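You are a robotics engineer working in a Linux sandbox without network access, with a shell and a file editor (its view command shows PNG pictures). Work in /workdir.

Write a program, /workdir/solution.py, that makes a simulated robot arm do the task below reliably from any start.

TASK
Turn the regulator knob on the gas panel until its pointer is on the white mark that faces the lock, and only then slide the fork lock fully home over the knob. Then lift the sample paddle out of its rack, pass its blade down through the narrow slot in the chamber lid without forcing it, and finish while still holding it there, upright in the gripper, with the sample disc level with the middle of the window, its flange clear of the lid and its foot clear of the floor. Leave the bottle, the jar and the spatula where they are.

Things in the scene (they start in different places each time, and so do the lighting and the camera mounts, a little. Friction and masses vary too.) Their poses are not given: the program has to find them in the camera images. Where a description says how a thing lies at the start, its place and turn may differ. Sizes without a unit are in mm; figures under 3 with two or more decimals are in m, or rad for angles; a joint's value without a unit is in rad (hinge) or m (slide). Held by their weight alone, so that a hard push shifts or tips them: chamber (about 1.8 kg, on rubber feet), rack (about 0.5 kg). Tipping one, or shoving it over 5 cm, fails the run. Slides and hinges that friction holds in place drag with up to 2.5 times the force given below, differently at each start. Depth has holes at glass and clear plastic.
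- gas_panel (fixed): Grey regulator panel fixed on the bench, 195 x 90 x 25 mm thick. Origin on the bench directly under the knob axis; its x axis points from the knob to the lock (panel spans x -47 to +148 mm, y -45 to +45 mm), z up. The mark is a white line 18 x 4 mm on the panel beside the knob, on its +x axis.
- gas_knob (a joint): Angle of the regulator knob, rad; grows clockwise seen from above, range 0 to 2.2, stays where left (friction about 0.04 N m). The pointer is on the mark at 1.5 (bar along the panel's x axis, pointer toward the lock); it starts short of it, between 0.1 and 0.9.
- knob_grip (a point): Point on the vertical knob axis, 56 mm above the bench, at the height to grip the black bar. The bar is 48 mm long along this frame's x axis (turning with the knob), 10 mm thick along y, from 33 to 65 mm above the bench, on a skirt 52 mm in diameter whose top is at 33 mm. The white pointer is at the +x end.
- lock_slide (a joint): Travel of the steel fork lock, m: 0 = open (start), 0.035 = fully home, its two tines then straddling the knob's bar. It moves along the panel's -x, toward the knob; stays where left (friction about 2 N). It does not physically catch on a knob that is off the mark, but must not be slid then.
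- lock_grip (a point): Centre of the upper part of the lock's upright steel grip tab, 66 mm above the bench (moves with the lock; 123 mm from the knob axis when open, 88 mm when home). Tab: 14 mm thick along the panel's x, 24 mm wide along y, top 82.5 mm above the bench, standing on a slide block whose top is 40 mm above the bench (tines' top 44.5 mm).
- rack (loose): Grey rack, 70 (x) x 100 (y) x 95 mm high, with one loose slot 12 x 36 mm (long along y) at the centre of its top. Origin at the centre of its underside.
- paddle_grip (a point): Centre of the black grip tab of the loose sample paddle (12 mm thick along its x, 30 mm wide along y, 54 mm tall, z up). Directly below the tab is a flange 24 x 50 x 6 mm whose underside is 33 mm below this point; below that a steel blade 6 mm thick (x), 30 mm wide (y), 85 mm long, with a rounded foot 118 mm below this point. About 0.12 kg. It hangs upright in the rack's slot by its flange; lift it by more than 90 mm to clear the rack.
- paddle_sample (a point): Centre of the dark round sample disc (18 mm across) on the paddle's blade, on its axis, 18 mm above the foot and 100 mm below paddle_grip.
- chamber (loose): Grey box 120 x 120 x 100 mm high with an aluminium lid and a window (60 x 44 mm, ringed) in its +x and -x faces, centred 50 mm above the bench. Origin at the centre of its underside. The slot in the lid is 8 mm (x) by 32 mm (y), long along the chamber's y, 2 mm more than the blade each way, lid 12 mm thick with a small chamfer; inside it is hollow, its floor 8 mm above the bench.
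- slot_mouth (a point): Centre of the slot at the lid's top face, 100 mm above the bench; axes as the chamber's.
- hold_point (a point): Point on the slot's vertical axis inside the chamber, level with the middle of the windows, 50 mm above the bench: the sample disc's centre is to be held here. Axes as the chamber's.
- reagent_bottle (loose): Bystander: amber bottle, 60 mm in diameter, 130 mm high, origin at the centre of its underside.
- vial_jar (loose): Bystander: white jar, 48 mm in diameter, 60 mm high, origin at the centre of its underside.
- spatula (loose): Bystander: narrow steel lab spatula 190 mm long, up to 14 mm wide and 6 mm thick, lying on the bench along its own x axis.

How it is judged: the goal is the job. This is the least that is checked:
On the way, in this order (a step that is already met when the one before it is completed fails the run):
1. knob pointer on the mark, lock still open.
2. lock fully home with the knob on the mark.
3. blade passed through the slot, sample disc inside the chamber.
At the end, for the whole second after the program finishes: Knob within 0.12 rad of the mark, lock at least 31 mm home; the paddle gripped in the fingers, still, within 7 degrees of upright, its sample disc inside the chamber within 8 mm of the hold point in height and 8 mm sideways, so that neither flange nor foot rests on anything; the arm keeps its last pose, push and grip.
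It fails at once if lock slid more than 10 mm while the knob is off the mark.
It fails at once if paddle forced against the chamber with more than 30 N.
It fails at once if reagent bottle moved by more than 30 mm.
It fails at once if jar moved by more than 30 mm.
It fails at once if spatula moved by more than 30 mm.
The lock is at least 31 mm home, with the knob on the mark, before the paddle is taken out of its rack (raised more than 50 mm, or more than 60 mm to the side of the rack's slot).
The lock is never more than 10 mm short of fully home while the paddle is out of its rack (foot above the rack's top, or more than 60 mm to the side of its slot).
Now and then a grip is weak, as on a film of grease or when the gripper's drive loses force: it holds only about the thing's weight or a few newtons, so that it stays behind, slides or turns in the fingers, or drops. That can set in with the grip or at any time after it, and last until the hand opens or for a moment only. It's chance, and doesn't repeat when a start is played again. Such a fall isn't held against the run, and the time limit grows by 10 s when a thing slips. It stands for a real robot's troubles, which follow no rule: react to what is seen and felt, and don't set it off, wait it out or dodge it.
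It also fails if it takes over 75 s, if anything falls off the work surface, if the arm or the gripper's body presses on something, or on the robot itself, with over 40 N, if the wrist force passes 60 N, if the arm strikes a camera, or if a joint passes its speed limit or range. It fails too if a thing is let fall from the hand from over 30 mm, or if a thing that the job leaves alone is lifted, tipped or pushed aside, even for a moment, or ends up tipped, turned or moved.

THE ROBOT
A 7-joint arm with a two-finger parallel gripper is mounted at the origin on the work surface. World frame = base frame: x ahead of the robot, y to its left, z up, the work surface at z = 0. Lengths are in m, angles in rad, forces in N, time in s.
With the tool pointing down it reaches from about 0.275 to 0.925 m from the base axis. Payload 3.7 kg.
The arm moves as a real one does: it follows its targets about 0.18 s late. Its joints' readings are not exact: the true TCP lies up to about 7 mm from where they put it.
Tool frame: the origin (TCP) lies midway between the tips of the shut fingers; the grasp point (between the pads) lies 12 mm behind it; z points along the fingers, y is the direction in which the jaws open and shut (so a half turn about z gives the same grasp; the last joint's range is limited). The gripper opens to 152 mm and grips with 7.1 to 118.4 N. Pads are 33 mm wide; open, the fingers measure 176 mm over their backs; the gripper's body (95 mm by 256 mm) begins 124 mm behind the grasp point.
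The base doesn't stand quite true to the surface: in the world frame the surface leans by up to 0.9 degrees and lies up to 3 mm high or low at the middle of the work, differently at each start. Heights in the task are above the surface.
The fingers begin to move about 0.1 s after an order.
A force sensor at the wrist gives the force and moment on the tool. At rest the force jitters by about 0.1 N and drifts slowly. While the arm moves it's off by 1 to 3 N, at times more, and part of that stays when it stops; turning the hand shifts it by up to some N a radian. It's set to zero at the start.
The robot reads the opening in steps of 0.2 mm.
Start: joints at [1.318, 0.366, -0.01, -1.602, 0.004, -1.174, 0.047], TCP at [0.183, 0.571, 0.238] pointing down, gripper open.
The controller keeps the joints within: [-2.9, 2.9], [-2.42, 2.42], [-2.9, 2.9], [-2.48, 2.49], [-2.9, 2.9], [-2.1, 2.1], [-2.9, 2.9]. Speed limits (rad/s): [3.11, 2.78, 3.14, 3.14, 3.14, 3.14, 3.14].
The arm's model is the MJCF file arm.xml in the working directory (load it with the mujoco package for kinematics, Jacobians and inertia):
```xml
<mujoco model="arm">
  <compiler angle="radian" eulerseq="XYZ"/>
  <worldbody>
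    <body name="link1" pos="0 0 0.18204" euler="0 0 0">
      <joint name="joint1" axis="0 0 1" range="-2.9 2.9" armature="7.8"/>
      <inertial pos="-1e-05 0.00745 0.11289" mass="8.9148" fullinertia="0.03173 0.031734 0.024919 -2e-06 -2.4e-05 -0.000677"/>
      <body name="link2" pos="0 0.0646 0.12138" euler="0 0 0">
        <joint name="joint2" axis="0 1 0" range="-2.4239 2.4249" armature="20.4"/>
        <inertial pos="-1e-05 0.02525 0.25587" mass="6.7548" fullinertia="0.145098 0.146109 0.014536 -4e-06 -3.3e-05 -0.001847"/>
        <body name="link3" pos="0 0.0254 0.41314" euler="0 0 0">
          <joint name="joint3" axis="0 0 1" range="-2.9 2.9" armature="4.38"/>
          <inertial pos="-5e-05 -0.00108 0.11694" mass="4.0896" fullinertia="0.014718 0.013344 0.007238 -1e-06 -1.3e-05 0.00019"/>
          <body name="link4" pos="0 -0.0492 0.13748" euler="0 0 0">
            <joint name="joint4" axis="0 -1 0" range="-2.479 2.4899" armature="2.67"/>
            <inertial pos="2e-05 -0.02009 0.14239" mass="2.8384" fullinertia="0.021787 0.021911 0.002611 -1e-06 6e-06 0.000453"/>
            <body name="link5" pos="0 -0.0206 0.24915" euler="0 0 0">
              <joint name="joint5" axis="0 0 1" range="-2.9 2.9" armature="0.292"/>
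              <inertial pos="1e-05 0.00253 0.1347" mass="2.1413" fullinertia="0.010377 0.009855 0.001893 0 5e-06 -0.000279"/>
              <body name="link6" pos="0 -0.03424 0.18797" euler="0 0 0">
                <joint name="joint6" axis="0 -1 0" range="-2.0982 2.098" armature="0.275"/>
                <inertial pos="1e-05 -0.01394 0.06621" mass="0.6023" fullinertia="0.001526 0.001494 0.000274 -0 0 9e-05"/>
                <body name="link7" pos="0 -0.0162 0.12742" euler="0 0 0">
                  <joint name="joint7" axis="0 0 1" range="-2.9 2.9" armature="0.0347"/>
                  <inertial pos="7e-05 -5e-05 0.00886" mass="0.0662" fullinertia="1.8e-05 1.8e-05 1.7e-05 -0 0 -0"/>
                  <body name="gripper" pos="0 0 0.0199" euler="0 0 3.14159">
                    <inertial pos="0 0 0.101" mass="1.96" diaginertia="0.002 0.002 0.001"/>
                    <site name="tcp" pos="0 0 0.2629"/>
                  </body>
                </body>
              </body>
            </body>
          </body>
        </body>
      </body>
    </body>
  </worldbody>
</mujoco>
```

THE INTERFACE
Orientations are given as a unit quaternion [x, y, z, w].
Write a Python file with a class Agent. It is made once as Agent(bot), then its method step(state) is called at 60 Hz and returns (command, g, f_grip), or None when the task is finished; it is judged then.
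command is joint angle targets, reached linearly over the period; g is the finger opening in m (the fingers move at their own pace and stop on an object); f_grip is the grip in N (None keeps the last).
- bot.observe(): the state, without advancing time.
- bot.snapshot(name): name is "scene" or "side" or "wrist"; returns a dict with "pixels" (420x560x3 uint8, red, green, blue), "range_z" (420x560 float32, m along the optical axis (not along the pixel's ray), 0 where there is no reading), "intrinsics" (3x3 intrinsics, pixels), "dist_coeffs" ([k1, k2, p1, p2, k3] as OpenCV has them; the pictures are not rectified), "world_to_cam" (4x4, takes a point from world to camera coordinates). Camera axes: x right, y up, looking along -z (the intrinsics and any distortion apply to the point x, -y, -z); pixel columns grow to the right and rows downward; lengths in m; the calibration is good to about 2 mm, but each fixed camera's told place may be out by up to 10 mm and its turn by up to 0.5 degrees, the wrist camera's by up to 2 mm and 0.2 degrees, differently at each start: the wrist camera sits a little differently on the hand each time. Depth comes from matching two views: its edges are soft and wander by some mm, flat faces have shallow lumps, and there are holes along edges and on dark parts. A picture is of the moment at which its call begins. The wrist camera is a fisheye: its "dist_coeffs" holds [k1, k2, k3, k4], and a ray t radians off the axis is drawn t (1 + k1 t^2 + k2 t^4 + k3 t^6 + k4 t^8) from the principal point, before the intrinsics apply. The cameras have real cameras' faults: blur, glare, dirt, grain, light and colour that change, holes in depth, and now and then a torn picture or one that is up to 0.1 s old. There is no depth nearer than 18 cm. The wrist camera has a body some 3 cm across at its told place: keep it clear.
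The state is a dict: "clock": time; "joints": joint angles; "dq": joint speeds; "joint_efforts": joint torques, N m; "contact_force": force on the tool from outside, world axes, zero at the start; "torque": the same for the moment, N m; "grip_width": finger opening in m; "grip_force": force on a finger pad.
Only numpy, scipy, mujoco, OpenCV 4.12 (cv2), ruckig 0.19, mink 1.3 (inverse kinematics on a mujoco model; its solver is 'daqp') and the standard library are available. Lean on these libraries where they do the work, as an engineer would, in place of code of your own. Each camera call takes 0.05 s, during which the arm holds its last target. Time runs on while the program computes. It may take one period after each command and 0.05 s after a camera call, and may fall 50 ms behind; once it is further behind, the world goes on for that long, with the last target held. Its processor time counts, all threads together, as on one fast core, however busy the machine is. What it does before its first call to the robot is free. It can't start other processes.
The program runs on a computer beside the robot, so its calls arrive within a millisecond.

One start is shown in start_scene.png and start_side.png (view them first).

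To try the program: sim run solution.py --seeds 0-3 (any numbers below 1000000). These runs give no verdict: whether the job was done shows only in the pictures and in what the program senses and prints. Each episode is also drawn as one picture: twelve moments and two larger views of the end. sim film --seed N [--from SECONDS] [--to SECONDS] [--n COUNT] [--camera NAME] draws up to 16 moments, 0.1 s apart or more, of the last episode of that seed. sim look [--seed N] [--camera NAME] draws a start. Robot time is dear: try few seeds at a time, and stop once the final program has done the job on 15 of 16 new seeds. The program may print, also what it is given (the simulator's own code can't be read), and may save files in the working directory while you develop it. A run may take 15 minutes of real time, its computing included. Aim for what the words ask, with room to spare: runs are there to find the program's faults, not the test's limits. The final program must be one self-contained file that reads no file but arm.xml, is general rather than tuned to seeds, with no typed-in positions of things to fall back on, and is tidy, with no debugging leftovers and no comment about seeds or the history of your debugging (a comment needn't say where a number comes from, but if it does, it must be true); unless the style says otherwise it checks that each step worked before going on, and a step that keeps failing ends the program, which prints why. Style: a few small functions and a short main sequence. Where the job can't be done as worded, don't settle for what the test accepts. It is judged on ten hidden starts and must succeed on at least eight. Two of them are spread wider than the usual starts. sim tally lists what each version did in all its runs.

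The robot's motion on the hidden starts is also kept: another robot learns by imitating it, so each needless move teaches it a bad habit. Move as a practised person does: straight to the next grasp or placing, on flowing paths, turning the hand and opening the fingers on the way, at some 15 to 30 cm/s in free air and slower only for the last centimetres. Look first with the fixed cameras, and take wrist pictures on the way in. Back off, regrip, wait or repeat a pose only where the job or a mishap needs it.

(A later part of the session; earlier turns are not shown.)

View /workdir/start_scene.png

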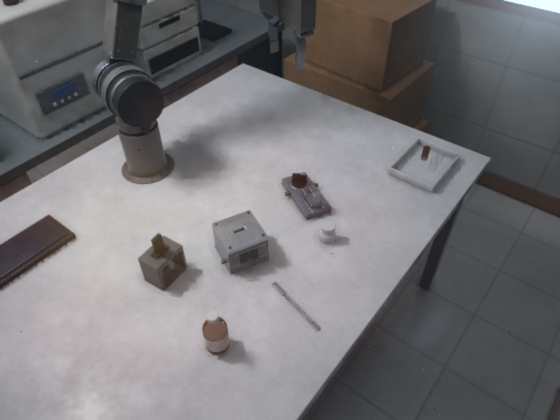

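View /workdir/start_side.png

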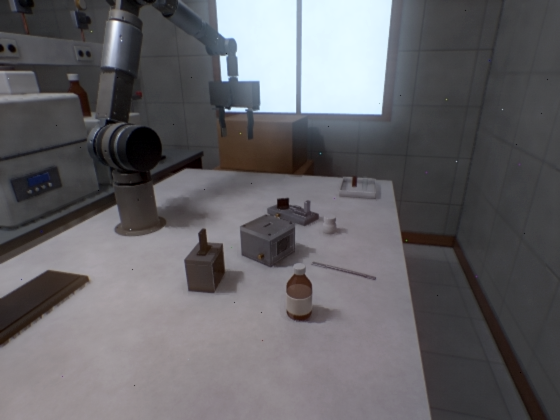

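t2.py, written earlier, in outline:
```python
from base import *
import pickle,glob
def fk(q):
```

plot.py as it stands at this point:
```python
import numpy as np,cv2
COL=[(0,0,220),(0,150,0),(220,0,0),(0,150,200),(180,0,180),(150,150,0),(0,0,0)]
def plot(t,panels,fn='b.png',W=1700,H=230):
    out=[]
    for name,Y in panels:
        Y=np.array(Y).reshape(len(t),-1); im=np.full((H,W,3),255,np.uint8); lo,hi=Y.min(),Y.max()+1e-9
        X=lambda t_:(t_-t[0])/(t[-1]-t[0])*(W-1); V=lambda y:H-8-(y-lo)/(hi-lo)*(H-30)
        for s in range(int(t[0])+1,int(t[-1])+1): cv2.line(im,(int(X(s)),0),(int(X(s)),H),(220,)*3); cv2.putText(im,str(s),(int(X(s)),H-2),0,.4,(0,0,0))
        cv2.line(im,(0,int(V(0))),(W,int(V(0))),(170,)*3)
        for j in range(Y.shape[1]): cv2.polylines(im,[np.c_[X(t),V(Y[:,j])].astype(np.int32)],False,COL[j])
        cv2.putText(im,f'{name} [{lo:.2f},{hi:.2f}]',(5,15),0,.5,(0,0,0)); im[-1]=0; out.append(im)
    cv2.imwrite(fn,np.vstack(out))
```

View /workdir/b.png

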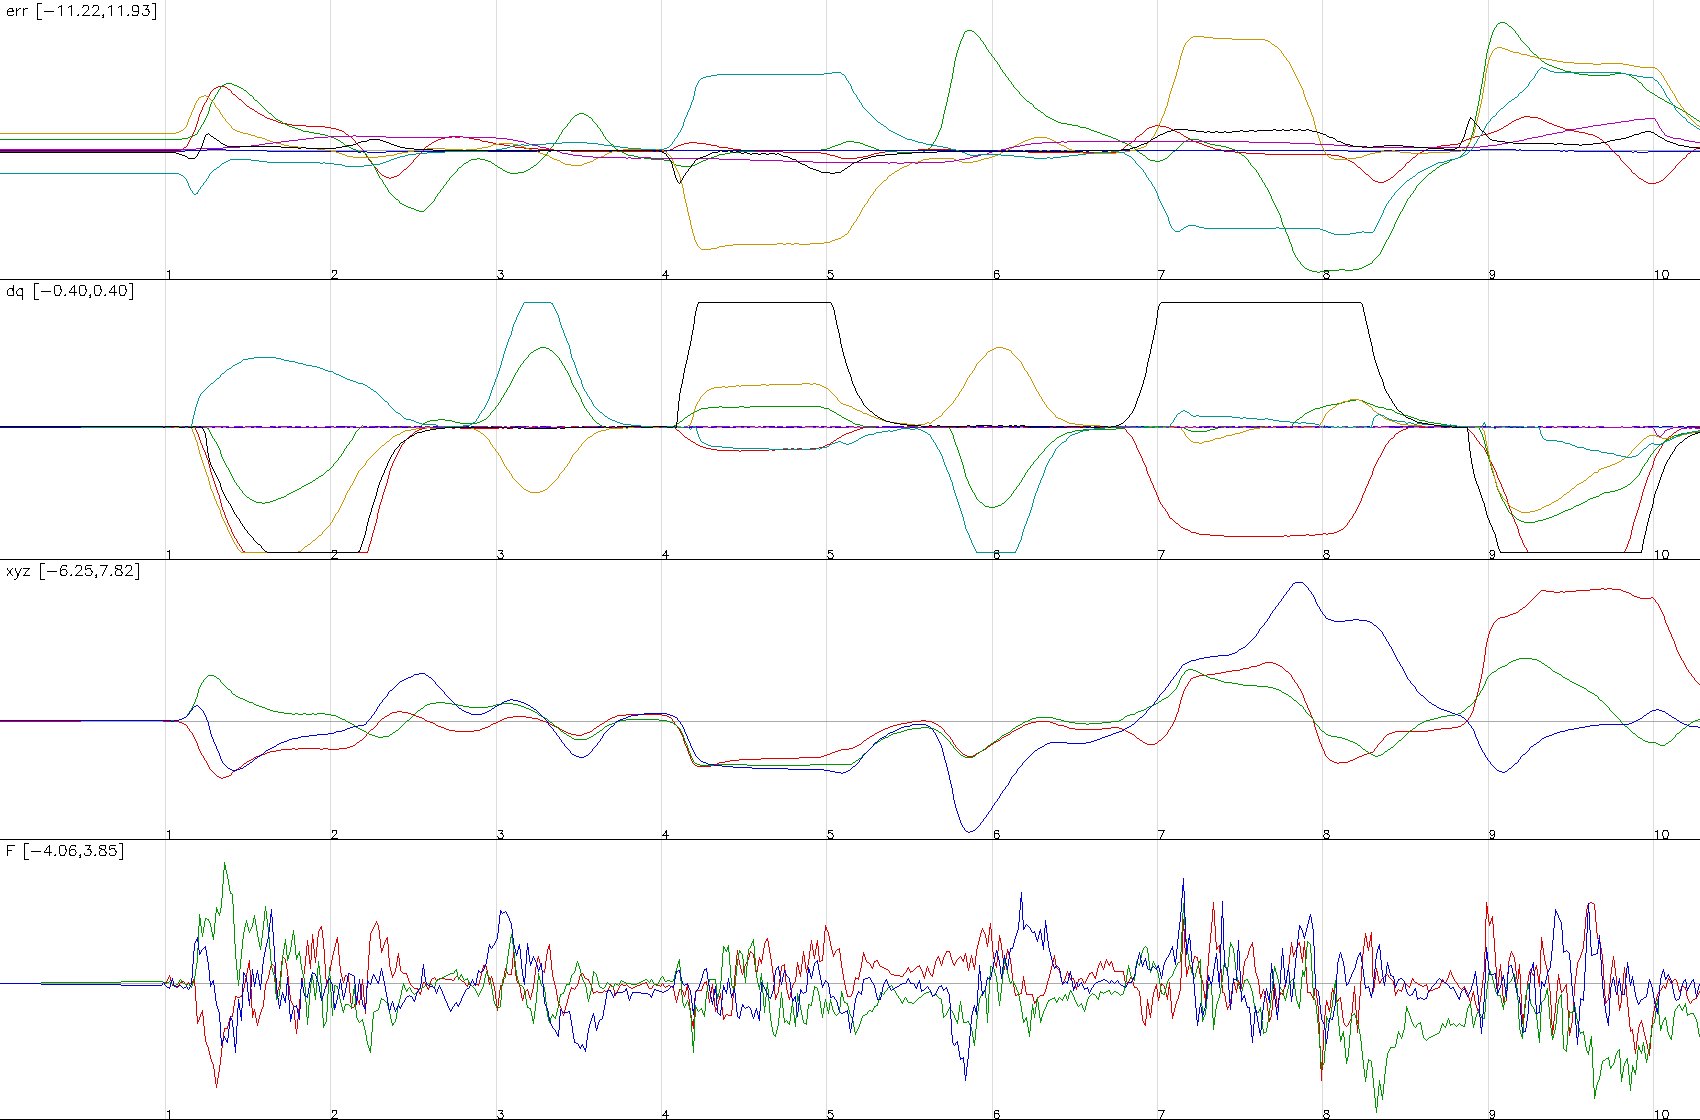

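```bash
cd /workdir; cat > p1.py <<'E'
"""Set the gas knob, lock it, then hold the sample paddle in the chamber.

A pose is [x, y, z, yaw, dz/dx, dz/dy]: a frame whose z is normal to a sloping
plane. The hand's pose is the TCP's with z turned up; its x points to the wrist
camera's side. Whatever takes time is a generator that yields once per period.
"""
import cv2
import mink
import mujoco
import numpy as np
import ruckig
from scipy.spatial.transform import Rotation

cv2.setNumThreads(1)

DT = 1 / 60
MM = 1e-3
FAST, NEAR, SLOW = 0.28, 0.12, 0.04   # m/s
TURN_RATE = 1.7                       # rad/s
OPEN = 0.052                          # finger opening for every approach
WORK_AREA = np.array([[0.15, -0.7], [0.95, 0.7]])

# Heights above the bench and places along the panel, m.
PANEL_TOP, SKIRT_TOP, BAR_TOP, LOCK_TOP = 0.025, 0.033, 0.065, 0.0825
RACK_TOP, TAB_TOP, LID_TOP, HOLD_HEIGHT = 0.095, 0.155, 0.100, 0.050
PANEL_MIDDLE, LOCK_OPEN, LOCK_HOME = 0.0505, 0.123, 0.088
KNOB_TCP, LOCK_TCP = 0.046, 0.055
# Depths below the top of the paddle's tab, m.
TCP_DEPTH, FLANGE_DEPTH, DISC_DEPTH, FOOT_DEPTH = 0.043, 0.060, 0.127, 0.145

# Reliefs for the fixed cameras: boxes (x, half x, half y, least height, greatest
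# height, weight) in mm, later ones on top. The first is the free space around.
PANEL_RELIEF = [(50, 115, 62, -10, 12, 0.5), (50, 97, 45, 15, 36, 1), (75, 60, 20, 22, 50, 1),
                (0, 22, 22, 30, 70, 2), (123, 9, 14, 48, 90, 6)]
RACK_RELIEF = [(0, 55, 70, -10, 80, 1), (0, 35, 50, 85, 110, 1), (0, 12, 25, 90, 165, 1),
               (0, 7, 15, 115, 165, 5)]
CHAMBER_RELIEF = [(0, 78, 78, -10, 80, 1), (0, 60, 60, 88, 112, 1)]

# Outlines for the wrist camera: boxes (x, y, half x, half y, corner radius) in mm.
PANEL = [(0, 0, 97.5, 45, 0)]
SKIRT = [(0, 0, 26, 26, 26)]
BAR = [(0, 0, 24, 5, 0)]
LOCK_TAB = [(0, 0, 7, 12, 0)]
RACK = [(0, 0, 50, 35, 0)]
TAB = [(0, 0, 15, 6, 0)]
LID = [(0, 0, 60, 60, 0)]
SLOT = [(0, 0, 17, 5, 0)]
SCREWS = [(x, y, 4, 4, 4) for x in (-50, 50) for y in (-50, 50)]


class Failure(Exception):
    """A step that could not be made to work."""


# ---------------------------------------------------------------- geometry

def matrix(pose):
    T = np.eye(4)
    lean, turn = Rotation.from_rotvec([[pose[5], -pose[4], 0], [0, 0, pose[3]]]).as_matrix()
    T[:3, :3], T[:3, 3] = lean @ turn, pose[:3]
    return T


def apply(T, points):
    return points @ T[:3, :3].T + T[:3, 3]


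def offset(pose, x=0.0, y=0.0, z=0.0, yaw=0.0):
    """The pose moved and turned in its own frame."""
    return np.r_[apply(matrix(pose), np.array([x, y, z])), pose[3] + yaw, pose[4:]]


def local(pose, points):
    return apply(np.linalg.inv(matrix(pose)), points)


def wrap(angle, period=2 * np.pi):
    return (angle + period / 2) % period - period / 2


def facing(pose, yaw, period=2 * np.pi):
    """The pose turned by whole periods to lie nearest to the yaw."""
    return np.r_[pose[:3], yaw + wrap(pose[3] - yaw, period), pose[4:]]


# ---------------------------------------------------------------- seeing

class View:
    """One picture, with a world point for each pixel (NaN where there is no depth)."""
    rays = {}

    def __init__(self, name, shot):
        self.lens = np.array(shot["intrinsics"], float), np.array(shot["dist_coeffs"], float)
        self.to_camera = np.diag([1.0, -1, -1, 1]) @ shot["world_to_cam"]
        self.colour = shot["pixels"].astype(np.float32)
        depth = shot["range_z"]
        if name not in self.rays:
            pixels = np.dstack(np.indices(depth.shape, np.float32)[::-1]).reshape(-1, 1, 2)
            flat = (cv2.fisheye if name == "wrist" else cv2).undistortPoints(pixels, *self.lens)
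            self.rays[name] = np.dstack([flat.reshape(*depth.shape, 2), np.ones_like(depth)])
        points = self.rays[name] * np.where(depth > 0, depth, np.nan)[..., None]
        self.points = cv2.transform(points, np.linalg.inv(self.to_camera)[:3])

    def rectify(self, image, pose, half, cell):
        """A wrist image resampled on the pose's plane: columns along x, rows along y."""
        steps = np.arange(-half, half + 1) * cell
        T = self.to_camera @ matrix(pose)
        rays = cv2.perspectiveTransform(np.dstack(np.meshgrid(steps, steps)), T[:3, [0, 1, 3]])
        pixels = cv2.fisheye.distortPoints(rays, *self.lens).astype(np.float32)
        return cv2.remap(image, pixels, None, cv2.INTER_LINEAR, borderMode=cv2.BORDER_REPLICATE)

    def heights(self, pose, half, cell):
        return self.rectify(cv2.transform(self.points, np.linalg.inv(matrix(pose))[2:3]), pose, half, cell)

    def raised(self, pose, half, cell):
        """1 where a face lies in the pose's plane, -1 where it is lower, 0 where hidden."""
        height = self.heights(pose, half, cell)
        return np.where(height < 4 * MM, np.clip(height / (2 * MM) + 2.5, -1, 1), 0)

    def dark(self, pose, half, cell):
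        """From 1 where the pose's plane looks darkest to -1 where it is of middling brightness."""
        grey = self.rectify(self.colour, pose, half, cell).mean(2)
        low, high = np.percentile(grey[::2, ::2], [0.5, 65])
        return np.clip(1 - 2 * (grey - low) / (high - low + 1), -1, 1)


def bench_plane(points):
    """Coefficients of z = a x + b y + c."""
    points = points[abs(points[:, 2]) < 0.035]
    if len(points) < 100:
        raise Failure("the bench is not in view")
    A, z = np.c_[points[:, :2], np.ones(len(points))], points[:, 2]
    plane = np.array([0, 0, np.median(z)])
    for tolerance in (0.012, 0.007, 0.004, 0.003):
        near = abs(z - A @ plane) < tolerance
        plane = np.linalg.lstsq(A[near], z[near], rcond=None)[0]
    return plane


def on_bench(view, pose):
    """The pose set down on the bench as this picture shows it."""
    plane = bench_plane(view.points[::7, ::7].reshape(-1, 3))
    return np.r_[pose[:2], plane @ [*pose[:2], 1], pose[3], plane[:2]]


def survey(views):
    """The points of the work area, with z as height above the bench."""
    clouds = []
    for view in views:
        points = view.points.reshape(-1, 3)
        points = points[((points[:, :2] > WORK_AREA[0]) & (points[:, :2] < WORK_AREA[1])).all(1)]
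        plane = bench_plane(points[::11])
        points[:, 2] -= points[:, :2] @ plane[:2] + plane[2]
        clouds.append(points[points[:, 2] < 0.17])
    return np.vstack(clouds)


def find_relief(cloud, name, relief, period, cell=0.007):
    """Rough pose of a thing, wherever it stands and however it is turned."""
    height = np.full((np.ptp(WORK_AREA, axis=0) / cell).astype(int) + 2, -np.inf, np.float32)
    np.maximum.at(height, tuple(((cloud[:, :2] - WORK_AREA[0]) / cell).astype(int).T), cloud[:, 2] / MM)
    votes = [np.float32(np.where((height > low) & (height < high), weight * (i > 0), -weight) * (height > -50))
             for i, (*_, low, high, weight) in enumerate(relief)]
    middle, half = relief[0][0], int(np.hypot(*relief[0][1:3]) * MM / cell)
    u, v = np.mgrid[-half:half + 1, -half:half + 1] * cell / MM
    best, pose = 0.25, None
    for yaw in np.arange(0, period, np.radians(10)):
        x, y = np.cos(yaw) * u + np.sin(yaw) * v + middle, np.cos(yaw) * v - np.sin(yaw) * u
        part = np.full(x.shape, -1)
        for i, (centre, half_x, half_y, *_) in enumerate(relief):
            part[(abs(x - centre) <= half_x) & (abs(y) <= half_y)] = i
        score = sum(cv2.filter2D(vote, -1, np.float32(part == i), borderType=cv2.BORDER_CONSTANT)
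                    for i, vote in enumerate(votes)) / (part > 0).sum()
        if score.max() > best:
            xy = WORK_AREA[0] + (np.array(np.unravel_index(score.argmax(), score.shape)) + 0.5) * cell
            best, pose = score.max(), offset(np.r_[xy, 0, wrap(yaw), 0, 0], x=-middle * MM)
    if pose is None:
        raise Failure(f"the fixed cameras do not show the {name}")
    return pose


def edge_template(outline, cell, band):
    """Weights that are positive just inside the outline and negative just outside (sizes in mm)."""
    boxes = np.array(outline, float)
    nx, ny = np.ceil(((abs(boxes[:, :2]) + boxes[:, 2:4]).max(0) + band) / cell).astype(int)
    y, x = np.ogrid[-ny:ny + 1, -nx:nx + 1]
    distance = np.inf
    for cx, cy, half_x, half_y, radius in boxes:
        dx, dy = abs(x * cell - cx) - half_x + radius, abs(y * cell - cy) - half_y + radius
        distance = np.minimum(distance, np.hypot(dx.clip(0), dy.clip(0)) + np.maximum(dx, dy).clip(max=0) - radius)
    weight = np.clip(-distance / cell, -1, 1) * np.clip((band - abs(distance)) / cell + 0.5, 0, 1)
    inside, outside = weight.clip(0), weight.clip(max=0)
    return np.float32(inside / inside.sum() - outside / outside.sum()) / 2


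def peak(values):
    """Place of the greatest value, in steps from the middle, refined by a parabola."""
    i = int(np.argmax(values))
    if 0 < i < len(values) - 1:
        a, b, c = values[i - 1:i + 2]
        i += (c - a) / (4 * b - 2 * a - 2 * c + 1e-9)
    return i - (len(values) - 1) / 2


def match(signal, pose, outline, reach, yaws, cell, band):
    """Best pose and score of the outline over a grid of shifts and turns (sizes in mm)."""
    template = edge_template(outline, cell, band)
    size = np.array(template.shape[::-1]) + 2 * int(reach / cell)
    half = int(np.hypot(*size) / 2)
    patch = np.float32(signal(pose, half, cell * MM))
    scores = []
    for yaw in yaws:
        turn = cv2.getRotationMatrix2D((half, half), np.degrees(yaw), 1)
        turn[:, 2] += (size - 1) / 2 - half
        scores.append(cv2.matchTemplate(cv2.warpAffine(patch, turn, size), template, cv2.TM_CCORR))
    best = np.max(scores, axis=(1, 2))
    score = scores[best.argmax()]
    pose = offset(pose, yaw=yaws[best.argmax()])
    pose = offset(pose, peak(score.max(0)) * cell * MM, peak(score.max(1)) * cell * MM)
    return offset(pose, yaw=peak(best) * (yaws[1] - yaws[0]) - yaws[best.argmax()]), best.max()


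def fit(signal, guess, outline, reach, turn, least=0.3):
    """Pose of an outline within reach (mm) and turn (rad) of the guess; None if it is not there."""
    step = 3 / np.abs(outline).max()
    yaws = np.linspace(-turn, turn, 2 * int(turn / step) + 3)
    pose, _ = match(signal, guess, outline, reach, yaws, 1.5, 4)
    pose, score = match(signal, pose, outline, 3, np.linspace(-0.7, 0.7, 5) * (yaws[1] - yaws[0]), 0.8, 3)
    return pose if score > least else None


def see_panel(view, guess):
    """Pose of the panel, on the bench under the knob."""
    top = fit(view.raised, offset(on_bench(view, guess), x=PANEL_MIDDLE, z=PANEL_TOP), PANEL, 36, 0.25)
    if top is None:
        return None
    for end in (top, offset(top, yaw=np.pi)):
        skirt = fit(view.dark, offset(end, x=-PANEL_MIDDLE, z=SKIRT_TOP - PANEL_TOP), SKIRT, 4, 0, least=0.2)
        if skirt is not None and see_knob(view, offset(skirt, z=-SKIRT_TOP)) is not None:
            return offset(skirt, z=-SKIRT_TOP)
    return None


def see_knob(view, panel):
    """How far the knob still has to turn clockwise to reach the mark."""
    bar = fit(view.raised, offset(panel, z=BAR_TOP, yaw=0.4), BAR, 3, 1.25)
    return None if bar is None else bar[3] - panel[3]


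def see_lock(view, panel):
    """Distance of the lock's tab from the knob's axis."""
    tab = fit(view.raised, offset(panel, x=(LOCK_OPEN + LOCK_HOME) / 2, z=LOCK_TOP), LOCK_TAB, 24, 0)
    return None if tab is None else local(panel, tab[:3])[0]


def see_rack(view, guess):
    """Pose of the middle of the rack's top, x along its slot."""
    return fit(view.raised, offset(on_bench(view, guess), z=RACK_TOP), RACK, 36, 0.4)


def see_tab(view, mouth):
    """Pose of the top of the paddle's tab while it hangs in the slot with this mouth."""
    return fit(view.raised, offset(mouth, z=FLANGE_DEPTH), TAB, 9, 0.15)


def see_slot(view, guess):
    """Pose of the mouth of the chamber's slot, x along it."""
    lid = fit(view.raised, offset(on_bench(view, guess), z=LID_TOP), LID, 36, 0.25, least=0.2)
    if lid is None:
        return None
    lid = max((lid, offset(lid, yaw=np.pi / 2)), key=lambda p: match(view.dark, p, SLOT, 3, (-0.02, 0.02), 1, 3)[1])
    return fit(view.dark, lid, SLOT + SCREWS, 4, 0.03, least=0.15)


def see_jaw_shift(view, hand, opening):
    """How far along the hand's y the wrist camera sees the middle of the jaws from where it is."""
    edges = 0
    for side in (-1, 1):
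        patch = view.rectify(view.colour, offset(hand, y=side * opening / 2), 44, 0.25 * MM)
        edge = np.linalg.norm(np.gradient(patch.mean(1), axis=0), axis=1)[30:-30]
        edges = edges + edge / (edge.max() + 1e-6)
    return peak(cv2.GaussianBlur(edges, (1, 0), 0, sigmaY=1.5).ravel()) * 0.25 * MM
E
cat > t5.py <<'E'
import p1; from p1 import *
import pickle,glob,time
from t2 import fk,D
np.set_printoptions(precision=2,suppress=True,linewidth=200)
om=p1.match; S=[]
def mm(*a):
    r=om(*a)
    if a[5]==.8:S.append(round(float(r[1]),2))
    return r
p1.match=mm
U=np.array([1e3,1e3,1e3,57.3,1e3,1e3])
for d in D:
    t=time.time();c=survey([View(n,s) for n,s in d['fx'].items()]); t1=time.time()
    pa,ra,ch=find_relief(c,'p',PANEL_RELIEF,2*np.pi),find_relief(c,'p',RACK_RELIEF,np.pi),find_relief(c,'p',CHAMBER_RELIEF,np.pi/2); print('\n',t1-t,time.time()-t1,pa*U,ra*U,ch*U)
    for tag,s,st in d['shots']:
        t=time.time(); v=View('wrist',s); S.clear()
        if tag=='start':
            T=fk(st['joints']); r=see_jaw_shift(v,np.r_[T[:3,3],np.arctan2(T[1,0],T[0,0]),T[:2,2]],st['grip_width'])*1e3,
        if tag[0]=='k': p=see_panel(v,pa); r=p*U,round(see_knob(v,p),3),round(see_lock(v,p)*1e3,1)
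        if tag=='r': p=see_rack(v,offset(ra,yaw=np.pi/2)); b=see_tab(v,p); r=p*U,local(p,b[:3])*1e3,round(b[3]-p[3],3)
        if tag=='c': p=see_slot(v,ch); r=p*U,*[local(p,fit(sg,p,o,3,.02,0)[:3])[:2]*1e3 for sg,o in((v.dark,SLOT),(v.dark,SCREWS),(v.raised,LID))]
        print(tag,*r,S,round(time.time()-t,3))
E
OMP_NUM_THREADS=1 python t5.py
```

```text

 0.1154320240020752 0.4219365119934082 [461.26 208.18   0.   -10.     0.     0.  ] [615.5   3.5   0.    0.    0.    0. ] [ 594.5  -332.5     0.     70.01    0.      0.  ]
start -0.25093487 [] 0.025
k0 [467.48 210.54  -2.91  -7.7  -16.66  -3.21] 1.234 120.7 [0.56, 0.56, 0.7, 0.7, 0.83] 0.082
k1 [467.42 210.01  -2.56  -7.68 -16.57  -3.57] 1.22 120.6 [0.54, 0.49, 0.69, 0.69, 0.78] 0.072
k2 [468.02 209.47  -2.67  -7.68 -14.78  -1.81] 1.205 121.7 [0.41, 0.46, 0.71, 0.71, 0.71] 0.073
r [621.29   0.65  90.59  96.89 -13.    -0.1 ] [ 0.25 -0.93 60.  ] 0.022 [0.62, 0.65] 0.031
c [ 591.26 -328.63   96.23   73.56  -11.41    1.27] [-0.07  0.27] [ 0.04 -0.32] [ 0.32 -1.16] [0.49, 0.78, 0.79, 0.78, 0.49] 0.088

 0.045977115631103516 0.43418455123901367 [356.26 323.82   0.    10.     0.     0.  ] [538.5 122.5   0.   10.    0.    0. ] [ 433.5 -143.5    0.    10.     0.     0. ]
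start -0.5119233 [] 0.005
k0 [354.84 316.5    1.68  12.56  -9.3    6.95] 0.856 121.6 [0.55, 0.6, 0.66, 0.66, 0.79] 0.075
k1 [355.13 316.06   1.95  12.47  -9.13   6.73] 0.899 121.1 [0.54, 0.61, 0.76, 0.76, 0.79] 0.076
k2 [355.22 316.69   1.86  13.02  -6.4    9.52] 0.89 121.9 [0.43, 0.41, 0.66, 0.66, 0.73] 0.073
r [535.48 128.12  94.58  93.8   -2.43   8.35] [-0.52  1.25 60.  ] 0.039 [0.57, 0.73] 0.032
c [ 428.99 -133.06   97.9   101.91   -2.11   12.29] [ 0.4  -0.06] [-0.1   0.06] [ 1.26 -1.55] [0.48, 0.72, 0.71, 0.64, 0.49] 0.084

 0.033762216567993164 0.42487096786499023 [398.26 169.82   0.    10.     0.     0.  ] [ 398.5 -150.5    0.     0.     0.     0. ] [531.5  -3.5   0.   60.    0.    0. ]
start -0.7998405 [] 0.003
k0 [403.69 178.5   -3.62   9.74  -6.89  12.69] 1.399 120.8 [0.54, 0.63, 0.76, 0.76, 0.79] 0.058
k1 [403.65 178.06  -3.34   9.97  -7.05  12.59] 1.379 120.2 [0.53, 0.59, 0.7, 0.7, 0.78] 0.059
k2 [405.02 176.07  -3.46   9.16  -5.67  13.08] 1.382 121.3 [0.43, 0.5, 0.68, 0.68, 0.59] 0.073
r [ 400.51 -144.09   87.25   74.31   -6.1    16.85] [ 1.96 -2.31 60.  ] -0.038 [0.58, 0.58] 0.032
c [535.96   5.81  93.54  66.52  -6.77  16.  ] [0.21 0.11] [-0.11 -0.08] [ 1.63 -1.25] [0.54, 0.68, 0.75, 0.69, 0.57] 0.088

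 0.03456425666809082 0.4361996650695801 [467.2 279.5   0.   30.    0.    0. ] [503.5 -45.5   0.    0.    0.    0. ] [ 559.5  -360.5     0.     70.01    0.      0.  ]
start -0.10207511 [] 0.004
k0 [463.16 288.19  -7.46  26.95   6.29   2.54] 0.839 121.9 [0.56, 0.51, 0.72, 0.72, 0.68] 0.073
k1 [463.19 287.91  -7.1   27.59   6.38   2.2 ] 0.817 121.6 [0.55, 0.51, 0.59, 0.59, 0.77] 0.072
k2 [464.89 288.53  -7.1   26.71   7.     4.73] 0.844 121.9 [0.48, 0.53, 0.62, 0.62, 0.71] 0.071
r [495.96 -42.04  86.8   96.74  11.92   6.57] [-0.25 -0.66 60.  ] 0.037 [0.52, 0.6] 0.032
c [ 564.04 -356.58   90.18   72.61   13.36    8.19] [ 0.33 -0.07] [-0.14  0.06] [ 1.21 -1.65] [0.51, 0.7, 0.73, 0.65, 0.51] 0.09

 0.03541159629821777 0.4390830993652344 [454.26 316.82   0.    10.     0.     0.  ] [517.5 108.5   0.    0.    0.    0. ] [ 531.5  -220.5     0.     80.01    0.      0.  ]
start 1.132009 [] 0.005
k0 [447.96 322.99  -4.5    5.41 -19.99  -2.02] 0.606 121.5 [0.59, 0.54, 0.68, 0.68, 0.74] 0.075
k1 [447.99 322.56  -4.02   5.52 -19.89  -2.55] 0.63 120.9 [0.55, 0.53, 0.74, 0.74, 0.75] 0.072
k2 [449.88 323.93  -4.15   5.63 -18.13  -0.66] 0.613 120.8 [0.41, 0.35, 0.62, 0.62, 0.7] 0.073
r [518.24 106.7   90.    81.9  -16.41  -0.1 ] [-1.14  1.16 60.  ] -0.044 [0.63, 0.62] 0.031
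c [ 529.29 -210.31   94.6    85.45  -15.53    2.75] [0.05 0.18] [-0.02 -0.19] [-1.79 -1.33] [0.5, 0.67, 0.76, 0.58, 0.5] 0.076

 0.02567148208618164 0.3310668468475342 [468.26 355.18   0.   -10.     0.     0.  ] [545.5  10.5   0.    0.    0.    0. ] [ 566.5  -220.5     0.     70.01    0.      0.  ]
start -0.7740624 [] 0.003
k0 [454.29 344.96  -4.23  -6.82  -2.37   8.27] 1.291 121.8 [0.57, 0.58, 0.71, 0.71, 0.83] 0.058
k1 [454.33 344.72  -3.75  -6.9   -2.47   8.02] 1.296 121.6 [0.62, 0.58, 0.81, 0.81, 0.8] 0.059
k2 [453.51 345.3   -3.94  -6.56  -1.31   8.37] 1.326 122.5 [0.51, 0.38, 0.65, 0.65, 0.73] 0.06
r [551.07   0.05  87.48  70.97  -2.89  12.08] [ 0.39 -0.3  60.  ] -0.023 [0.63, 0.63] 0.024
c [ 559.62 -220.77   89.77   67.04   -1.53   14.77] [ 0.52 -0.06] [-0.25  0.04] [0.78 0.92] [0.54, 0.67, 0.77, 0.63, 0.55] 0.068
```

```bash
cd /workdir; cat > p2.py <<'E'


# ---------------------------------------------------------------- moving

class Robot:
    """Moves the hand by straight strokes; strokes that overlap in time add up to a flowing path."""
    FLIP = np.diag([1.0, -1, -1, 1])

    def __init__(self, bot):
        self.bot = bot
        model = mujoco.MjModel.from_xml_path("arm.xml")
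        self.ordered, self.measured = mink.Configuration(model), mink.Configuration(model)
        self.reach = mink.FrameTask("tcp", "site", 1.0, 1.0)
        self.elbow = mink.PostureTask(model, [0, 0, 0.02, 0, 0, 0, 0])
        self.state = bot.observe()
        self.ordered.update(self.state["joints"])
        self.elbow.set_target(self.state["joints"])
        self.goal, self.strokes = self.hand(), []
        self.opening, self.grip, self.jaw_shift = self.state["grip_width"], 30.0, 0.0
        shot = bot.snapshot("wrist")
        self.mount = shot["world_to_cam"] @ matrix(self.goal)
        self.jaw_shift = see_jaw_shift(View("wrist", shot), self.goal, self.opening)

    def hand(self):
        self.measured.update(self.state["joints"])
        return pose_of(self.measured.get_transform_frame_to_world("tcp", "site").as_matrix() @ self.FLIP)

    def look(self):
        """A wrist picture, corrected for the camera's mounting; its .hand is the hand's pose in it."""
        shot = dict(self.bot.snapshot("wrist"))
        hand = pose_of(np.linalg.inv(shot["world_to_cam"]) @ self.mount)
        shot["world_to_cam"] = self.mount @ np.linalg.inv(matrix(offset(hand, y=-self.jaw_shift)))
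        view = View("wrist", shot)
        view.hand = hand
        return view

    def move(self, goal, speed=FAST):
        """Start a stroke from the last goal to this one."""
        change = goal - self.goal
        seconds = max(np.linalg.norm(change[:3]) / speed, np.abs(change[3:]).max() / TURN_RATE, 0.01)
        request, profile = ruckig.InputParameter(1), ruckig.Trajectory(1)
        request.current_position, request.target_position = [1], [0]
        request.max_velocity, request.max_acceleration, request.max_jerk = [1 / seconds], [4 / seconds], [30 / seconds]
        ruckig.Ruckig(1).calculate(request, profile)
        self.strokes.append((change, profile, 0.0))
        self.goal = goal

    def go(self, goal, speed=FAST, overlap=0.0):
        """Make a stroke, handing over to what follows when overlap seconds of it are left."""
        self.move(goal, speed)
        yield from self.finish(overlap)

    def finish(self, overlap=0.0):
        yield
        while any(profile.duration - t > overlap for _, profile, t in self.strokes):
            yield

    def target(self):
        return self.goal - sum(change * profile.at_time(t)[0][0] for change, profile, t in self.strokes)

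    def stop(self):
        """Drop all strokes and stay at the height that the hand has reached."""
        self.goal, self.strokes = self.target(), []
        self.goal[2] = self.hand()[2]

    def wait(self, seconds, until=lambda: False):
        end = self.state["clock"] + seconds
        while self.state["clock"] < end and not until():
            yield

    def settle(self, tolerance=1.5 * MM):
        """Wait for the arm to catch up with its goal."""
        def arrived():
            error = self.hand() - self.goal
            return np.linalg.norm([*error[:3], 0.1 * wrap(error[3])]) < tolerance
        yield from self.finish()
        yield from self.wait(1.0, arrived)

    def close(self, width, force):
        """Shut the fingers; true if they stop on something of about this width."""
        self.opening, self.grip = 0.0, force
        yield from self.wait(0.9, lambda: self.state["grip_force"] > 0.7 * force and self.holds(width))
        return self.holds(width)

    def holds(self, width):
        return abs(self.state["grip_width"] - width) < 3 * MM

    def release(self):
        self.opening = OPEN
        yield from self.wait(1.0, lambda: self.state["grip_width"] > OPEN - 14 * MM)

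    def command(self):
        self.strokes = [(change, profile, t + DT) for change, profile, t in self.strokes if t + DT < profile.duration]
        self.reach.set_target(mink.SE3.from_matrix(matrix(self.target()) @ self.FLIP))
        for _ in range(2):
            speeds = mink.solve_ik(self.ordered, [self.reach, self.elbow], DT, "daqp", damping=1e-6)
            self.ordered.integrate_inplace(speeds.clip(-2.4, 2.4), DT)
        return self.ordered.q.copy(), self.opening, self.grip


def pose_of(T):
    return np.r_[T[:3, 3], np.arctan2(T[1, 0], T[0, 0]), -T[:2, 2]]

def job(robot):
    cloud = survey([View(name, robot.bot.snapshot(name)) for name in ("scene", "side")])
    panel = find_relief(cloud, "gas panel", PANEL_RELIEF, 2 * np.pi)
    rack = offset(find_relief(cloud, "rack", RACK_RELIEF, np.pi), yaw=np.pi / 2)
    chamber = find_relief(cloud, "chamber", CHAMBER_RELIEF, np.pi / 2)
    robot.opening = OPEN
    yield from robot.go(offset(panel, z=0.125, yaw=1.0), overlap=0.2)
    view = robot.look(); panel = see_panel(view, panel); a = see_knob(view, panel); print(panel, a)
    yield from robot.go(offset(panel, z=KNOB_TCP, yaw=a), 0.18)
    yield from robot.settle(8*MM)
    print((yield from robot.close(0.010, 30)))
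    yield from robot.go(offset(panel, z=KNOB_TCP))
    yield from robot.settle(2*MM)
    yield from robot.release()
    view = robot.look(); print(see_panel(view, panel), see_knob(view, panel), see_lock(view, panel))
    yield from robot.go(offset(panel, x=LOCK_OPEN, z=LOCK_TCP), 0.2)
    yield from robot.settle(8*MM)
    print((yield from robot.close(0.024, 20)))
    yield from robot.go(offset(panel, x=LOCK_HOME-1.5*MM, z=LOCK_TCP), 0.08)
    yield from robot.settle(2.5*MM)
    view = robot.look(); print(see_knob(view, panel), see_lock(view, panel))
    yield from robot.release()
    yield from robot.go(offset(panel, x=LOCK_HOME, z=0.20), overlap=0.45)
    d = chamber[:2]-rack[:2]
    rack = facing(rack, np.arctan2(d[1],d[0]), np.pi)
    yield from robot.go(offset(rack, z=0.20), overlap=0.05)
    view = robot.look(); rack = see_rack(view, rack); tab = see_tab(view, rack); print(rack, tab)
    robot.move(offset(tab, z=0.045))
    yield from robot.go(offset(tab, z=-TCP_DEPTH), 0.15)
    yield from robot.settle(6*MM)
    view = robot.look(); print(see_tab(view, rack))
    print((yield from robot.close(0.012, 40)))
    view = robot.look()
    yield from robot.go(offset(tab, z=-TCP_DEPTH+0.125), 0.22, overlap=0.2)
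    view = robot.look()
    slot = facing(chamber, rack[3], np.pi/2)
    L = FOOT_DEPTH-TCP_DEPTH
    yield from robot.go(offset(slot, z=LID_TOP+L+0.035), overlap=0.3)
    view = robot.look(); slot = facing(see_slot(view, slot), rack[3], np.pi); print(slot)
    yield from robot.go(offset(slot, z=L+0.025))
    view = robot.look(); slot = facing(see_slot(view, slot), rack[3], np.pi); print(slot)
    yield from robot.go(offset(slot, z=L+0.005), NEAR)
    yield from robot.settle(0.7*MM)
    view = robot.look(); print(see_slot(view, slot))
    f0 = robot.state['contact_force']
    robot.move(offset(slot, z=HOLD_HEIGHT-LID_TOP+DISC_DEPTH-TCP_DEPTH), SLOW)
    while robot.strokes:
        yield
        if (robot.state['contact_force']-f0)[2] > 7:
            robot.stop(); print('BLOCKED')
    yield from robot.settle(1*MM)
    robot.look()


class Agent:
    def __init__(self, bot):
        self.robot = Robot(bot)
        self.job = job(self.robot)

    def step(self, state):
        self.robot.state = state
        try:
            next(self.job)
        except StopIteration:
            return None
        except Failure as reason:
            print(f"Stopped: {reason}.")
            return None
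        return self.robot.command()
E
cat > dbg.py <<'E'

import pickle as _pk, traceback as _tb, builtins as _b
np.set_printoptions(precision=4,suppress=True,linewidth=200)
_A=Agent; _now=[0]
def print(*a): _b.print(f'[{_now[0]:.2f}]',*a)
class _Bot:
    def __init__(s,b): s.b=b; s.shots=[]
    def observe(s): return s.b.observe()
    def snapshot(s,n):
        st=s.b.observe(); r=s.b.snapshot(n); s.shots.append((n,r,st)); return r
class Agent(_A):
    def __init__(s,bot):
        s.b=_Bot(bot); s.log=[]; super().__init__(s.b)
    def step(s,st):
        _now[0]=st['clock']
        try: r=super().step(st)
        except Exception: print(_tb.format_exc()); r=None
        if r is not None and '_inject' in globals(): r=_inject(s,st,r)
        if r is None:
            key=int(abs([x for x in s.b.shots if x[0]=='scene'][0][1]['world_to_cam'][0,3])*1e5)
            _pk.dump(dict(shots=s.b.shots,log=s.log,mount=s.robot.mount,shift=s.robot.jaw_shift),open(f'/workdir/data/r_{key}.pkl','wb')); print('key',key)
        else: s.log.append((st,s.robot.target(),s.robot.hand(),r))
        return r
E
cat p1.py p2.py dbg.py > dev.py; sim run dev.py --seeds 0-3
```

```text
seed 0: ran (3.12 s, 0.28 s of it while the program computed)
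  peaks (forces smoothed over 0.04 s; joint_speed as a share of its limit): {'wrist_N': 2.43, 'joint_speed': 0.16}
  printed:
    [1.77] Traceback (most recent call last):
      File "/workdir/dev.py", line 470, in step
        try: r=super().step(st)
               ~~~~~~~~~~~~^^^^
      File "/workdir/dev.py", line 448, in step
        next(self.job)
        ~~~~^^^^^^^^^^
      File "/workdir/dev.py", line 393, in job
        view = robot.look(); panel = see_panel(view, panel); a = see_knob(view, panel); print(panel, a)
                                                                 ~~~~~~~~^^^^^^^^^^^^^
      File "/workdir/dev.py", line 246, in see_knob
        bar = fit(view.raised, offset(panel, z=BAR_TOP, yaw=0.4), BAR, 3, 1.25)
                               ~~~~~~^^^^^^^^^^^^^^^^^^^^^^^^^^^
      File "/workdir/dev.py", line 70, in offset
        return np.r_[apply(matrix(pose), np.array([x, y, z])), pose[3] + yaw, pose[4:]]
                           ~~~~~~^^^^^^
      File "/workdir/dev.py", line 59, in matrix
        lean, turn = Rotation.from_rotvec([[pose[5], -pose[4], 0], [0, 0, pose[3]]]).as_matrix()
                                            ~~~~^^^
    TypeError: 'NoneType' object is not subscriptable
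    
    [1.77] key 44580
seed 1: ran (19.21 s, 0.38 s of it while the program computed)
  peaks (forces smoothed over 0.04 s; joint_speed as a share of its limit): {'wrist_N': 21.37, 'joint_speed': 0.44}
  printed:
    [2.09] [ 0.4491  0.3219 -0.0044  0.0972 -0.0198 -0.003 ] 0.6046568569811905
    [3.36] True
    [4.56] [ 0.4495  0.3207 -0.0037  0.0924 -0.0185 -0.0012] 0.004541251605207644 0.12098168389126662
    [5.92] True
    [7.79] None 0.09554032110678978
    [9.84] [ 0.5174  0.107   0.0899 -1.7266 -0.0166  0.    ] [ 0.5171  0.106   0.1499 -1.7773 -0.0166  0.    ]
    [10.94] [ 0.5169  0.1057  0.1499 -1.721  -0.0166  0.    ]
    [11.32] True
    [13.46] [ 0.5285 -0.2116  0.0946 -1.6485 -0.0157  0.002 ]
    [13.93] [ 0.5282 -0.2103  0.0947 -1.6541 -0.0153  0.0027]
    [15.56] [ 0.5287 -0.2104  0.0948 -0.0808 -0.0154  0.0026]
    [17.86] key 47284
seed 2: ran (17.97 s, 0.27 s of it while the program computed)
  peaks (forces smoothed over 0.04 s; joint_speed as a share of its limit): {'wrist_N': 38.73, 'joint_speed': 0.54}
  printed:
    [1.93] [ 0.4536  0.3456 -0.004  -0.1193 -0.0023  0.0078] 1.4209600058468894
    [3.23] True
    [5.02] [ 0.4532  0.3454 -0.0034 -0.1227 -0.0018  0.0075] 0.009310328283093555 0.12151876961649416
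    [6.37] True
    [8.23] None 0.09674046208453363
    [10.48] [ 0.5508  0.0032  0.0874 -1.9119 -0.0034  0.0104] [ 0.5514  0.0017  0.1474 -1.8796 -0.0034  0.0104]
    [11.57] [ 0.5512  0.0002  0.1474 -1.8793 -0.0034  0.0104]
    [11.95] True
    [13.70] [ 0.5598 -0.219   0.0896 -1.9703 -0.0032  0.0129]
    [14.20] [ 0.56   -0.2177  0.0897 -0.4025 -0.0027  0.0134]
    [16.08] [ 0.5581 -0.2185  0.0899  1.1662 -0.002   0.0136]
    [16.60] BLOCKED
    [16.62] key 47576
seed 3: ran (18.69 s, 0.23 s of it while the program computed)
  peaks (forces smoothed over 0.04 s; joint_speed as a share of its limit): {'wrist_N': 35.64, 'joint_speed': 0.54}
  printed:
    [2.08] [ 0.4631  0.2881 -0.0075  0.4782  0.0066  0.0021] 0.8271700422872194
    [3.36] True
    [4.69] [ 0.4637  0.2875 -0.0068  0.4767  0.0075  0.0046] 0.013088838756084797 0.12207550005802492
    [6.09] True
    [7.96] None 0.09518682686245306
    [10.38] [ 0.496  -0.0426  0.0867 -1.4684  0.0117  0.007 ] [ 0.496  -0.0425  0.1467 -1.4784  0.0117  0.007 ]
    [11.46] [ 0.4951 -0.0433  0.1467 -1.4468  0.0117  0.007 ]
    [11.84] True
    [13.96] [ 0.5642 -0.3572  0.0903 -1.8717  0.0131  0.0077]
    [14.44] [ 0.5657 -0.3549  0.0903 -0.2976  0.0136  0.0082]
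    [16.79] [ 0.5642 -0.3562  0.0904  1.2592  0.0113  0.0114]
    [17.32] BLOCKED
    [17.34] key 45527
seed 0 drawn, picture: /workdir/pics/film_18_0.png
seed 1 drawn, picture: /workdir/pics/film_18_1.png
seed 2 drawn, picture: /workdir/pics/film_18_2.png
seed 3 drawn, picture: /workdir/pics/film_18_3.png
4 run
```

```bash
cd /workdir; cat > sh.py <<'E'
import sys,pickle,numpy as np,cv2
from plot import plot
d=pickle.load(open(f'data/r_{sys.argv[1]}.pkl','rb')); L=d['log']
if len(sys.argv)>2: L=[l for l in L if float(sys.argv[2])<l[0]['clock']<float(sys.argv[3])]
t=np.array([l[0]['clock'] for l in L]); H=np.array([l[2][:3] for l in L])
plot(t,[('z,speed',np.c_[H[:,2],np.linalg.norm(np.gradient(H,t,axis=0),axis=1)]*1e3),('err',np.clip([(l[2]-l[1])[:3]*1e3 for l in L],-12,12)),('F',[l[0]['contact_force'] for l in L]),('T',[l[0]['torque'] for l in L]),('w,f',[(min(60,l[0]['grip_width']*1e3),l[0]['grip_force']) for l in L])],H=190)
ims=[]
for n,s,st in d['shots']:
    if n=='wrist' and t[0]-.1<=st['clock']<=t[-1]+.3:
        im=cv2.resize(s['pixels'][120:310,175:375,::-1],None,fx=2,fy=2,interpolation=cv2.INTER_CUBIC); im=cv2.normalize(im,None,0,255,cv2.NORM_MINMAX); cv2.putText(im,f"{st['clock']:.1f}",(5,20),0,.6,(0,0,255)); ims.append(im)
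while len(ims)%4: ims.append(ims[0]*0)
cv2.imwrite('a.png',np.vstack([np.hstack(ims[i:i+4]) for i in range(0,len(ims),4)]))
E
python sh.py 45527
```

View /workdir/a.png

View /workdir/b.png

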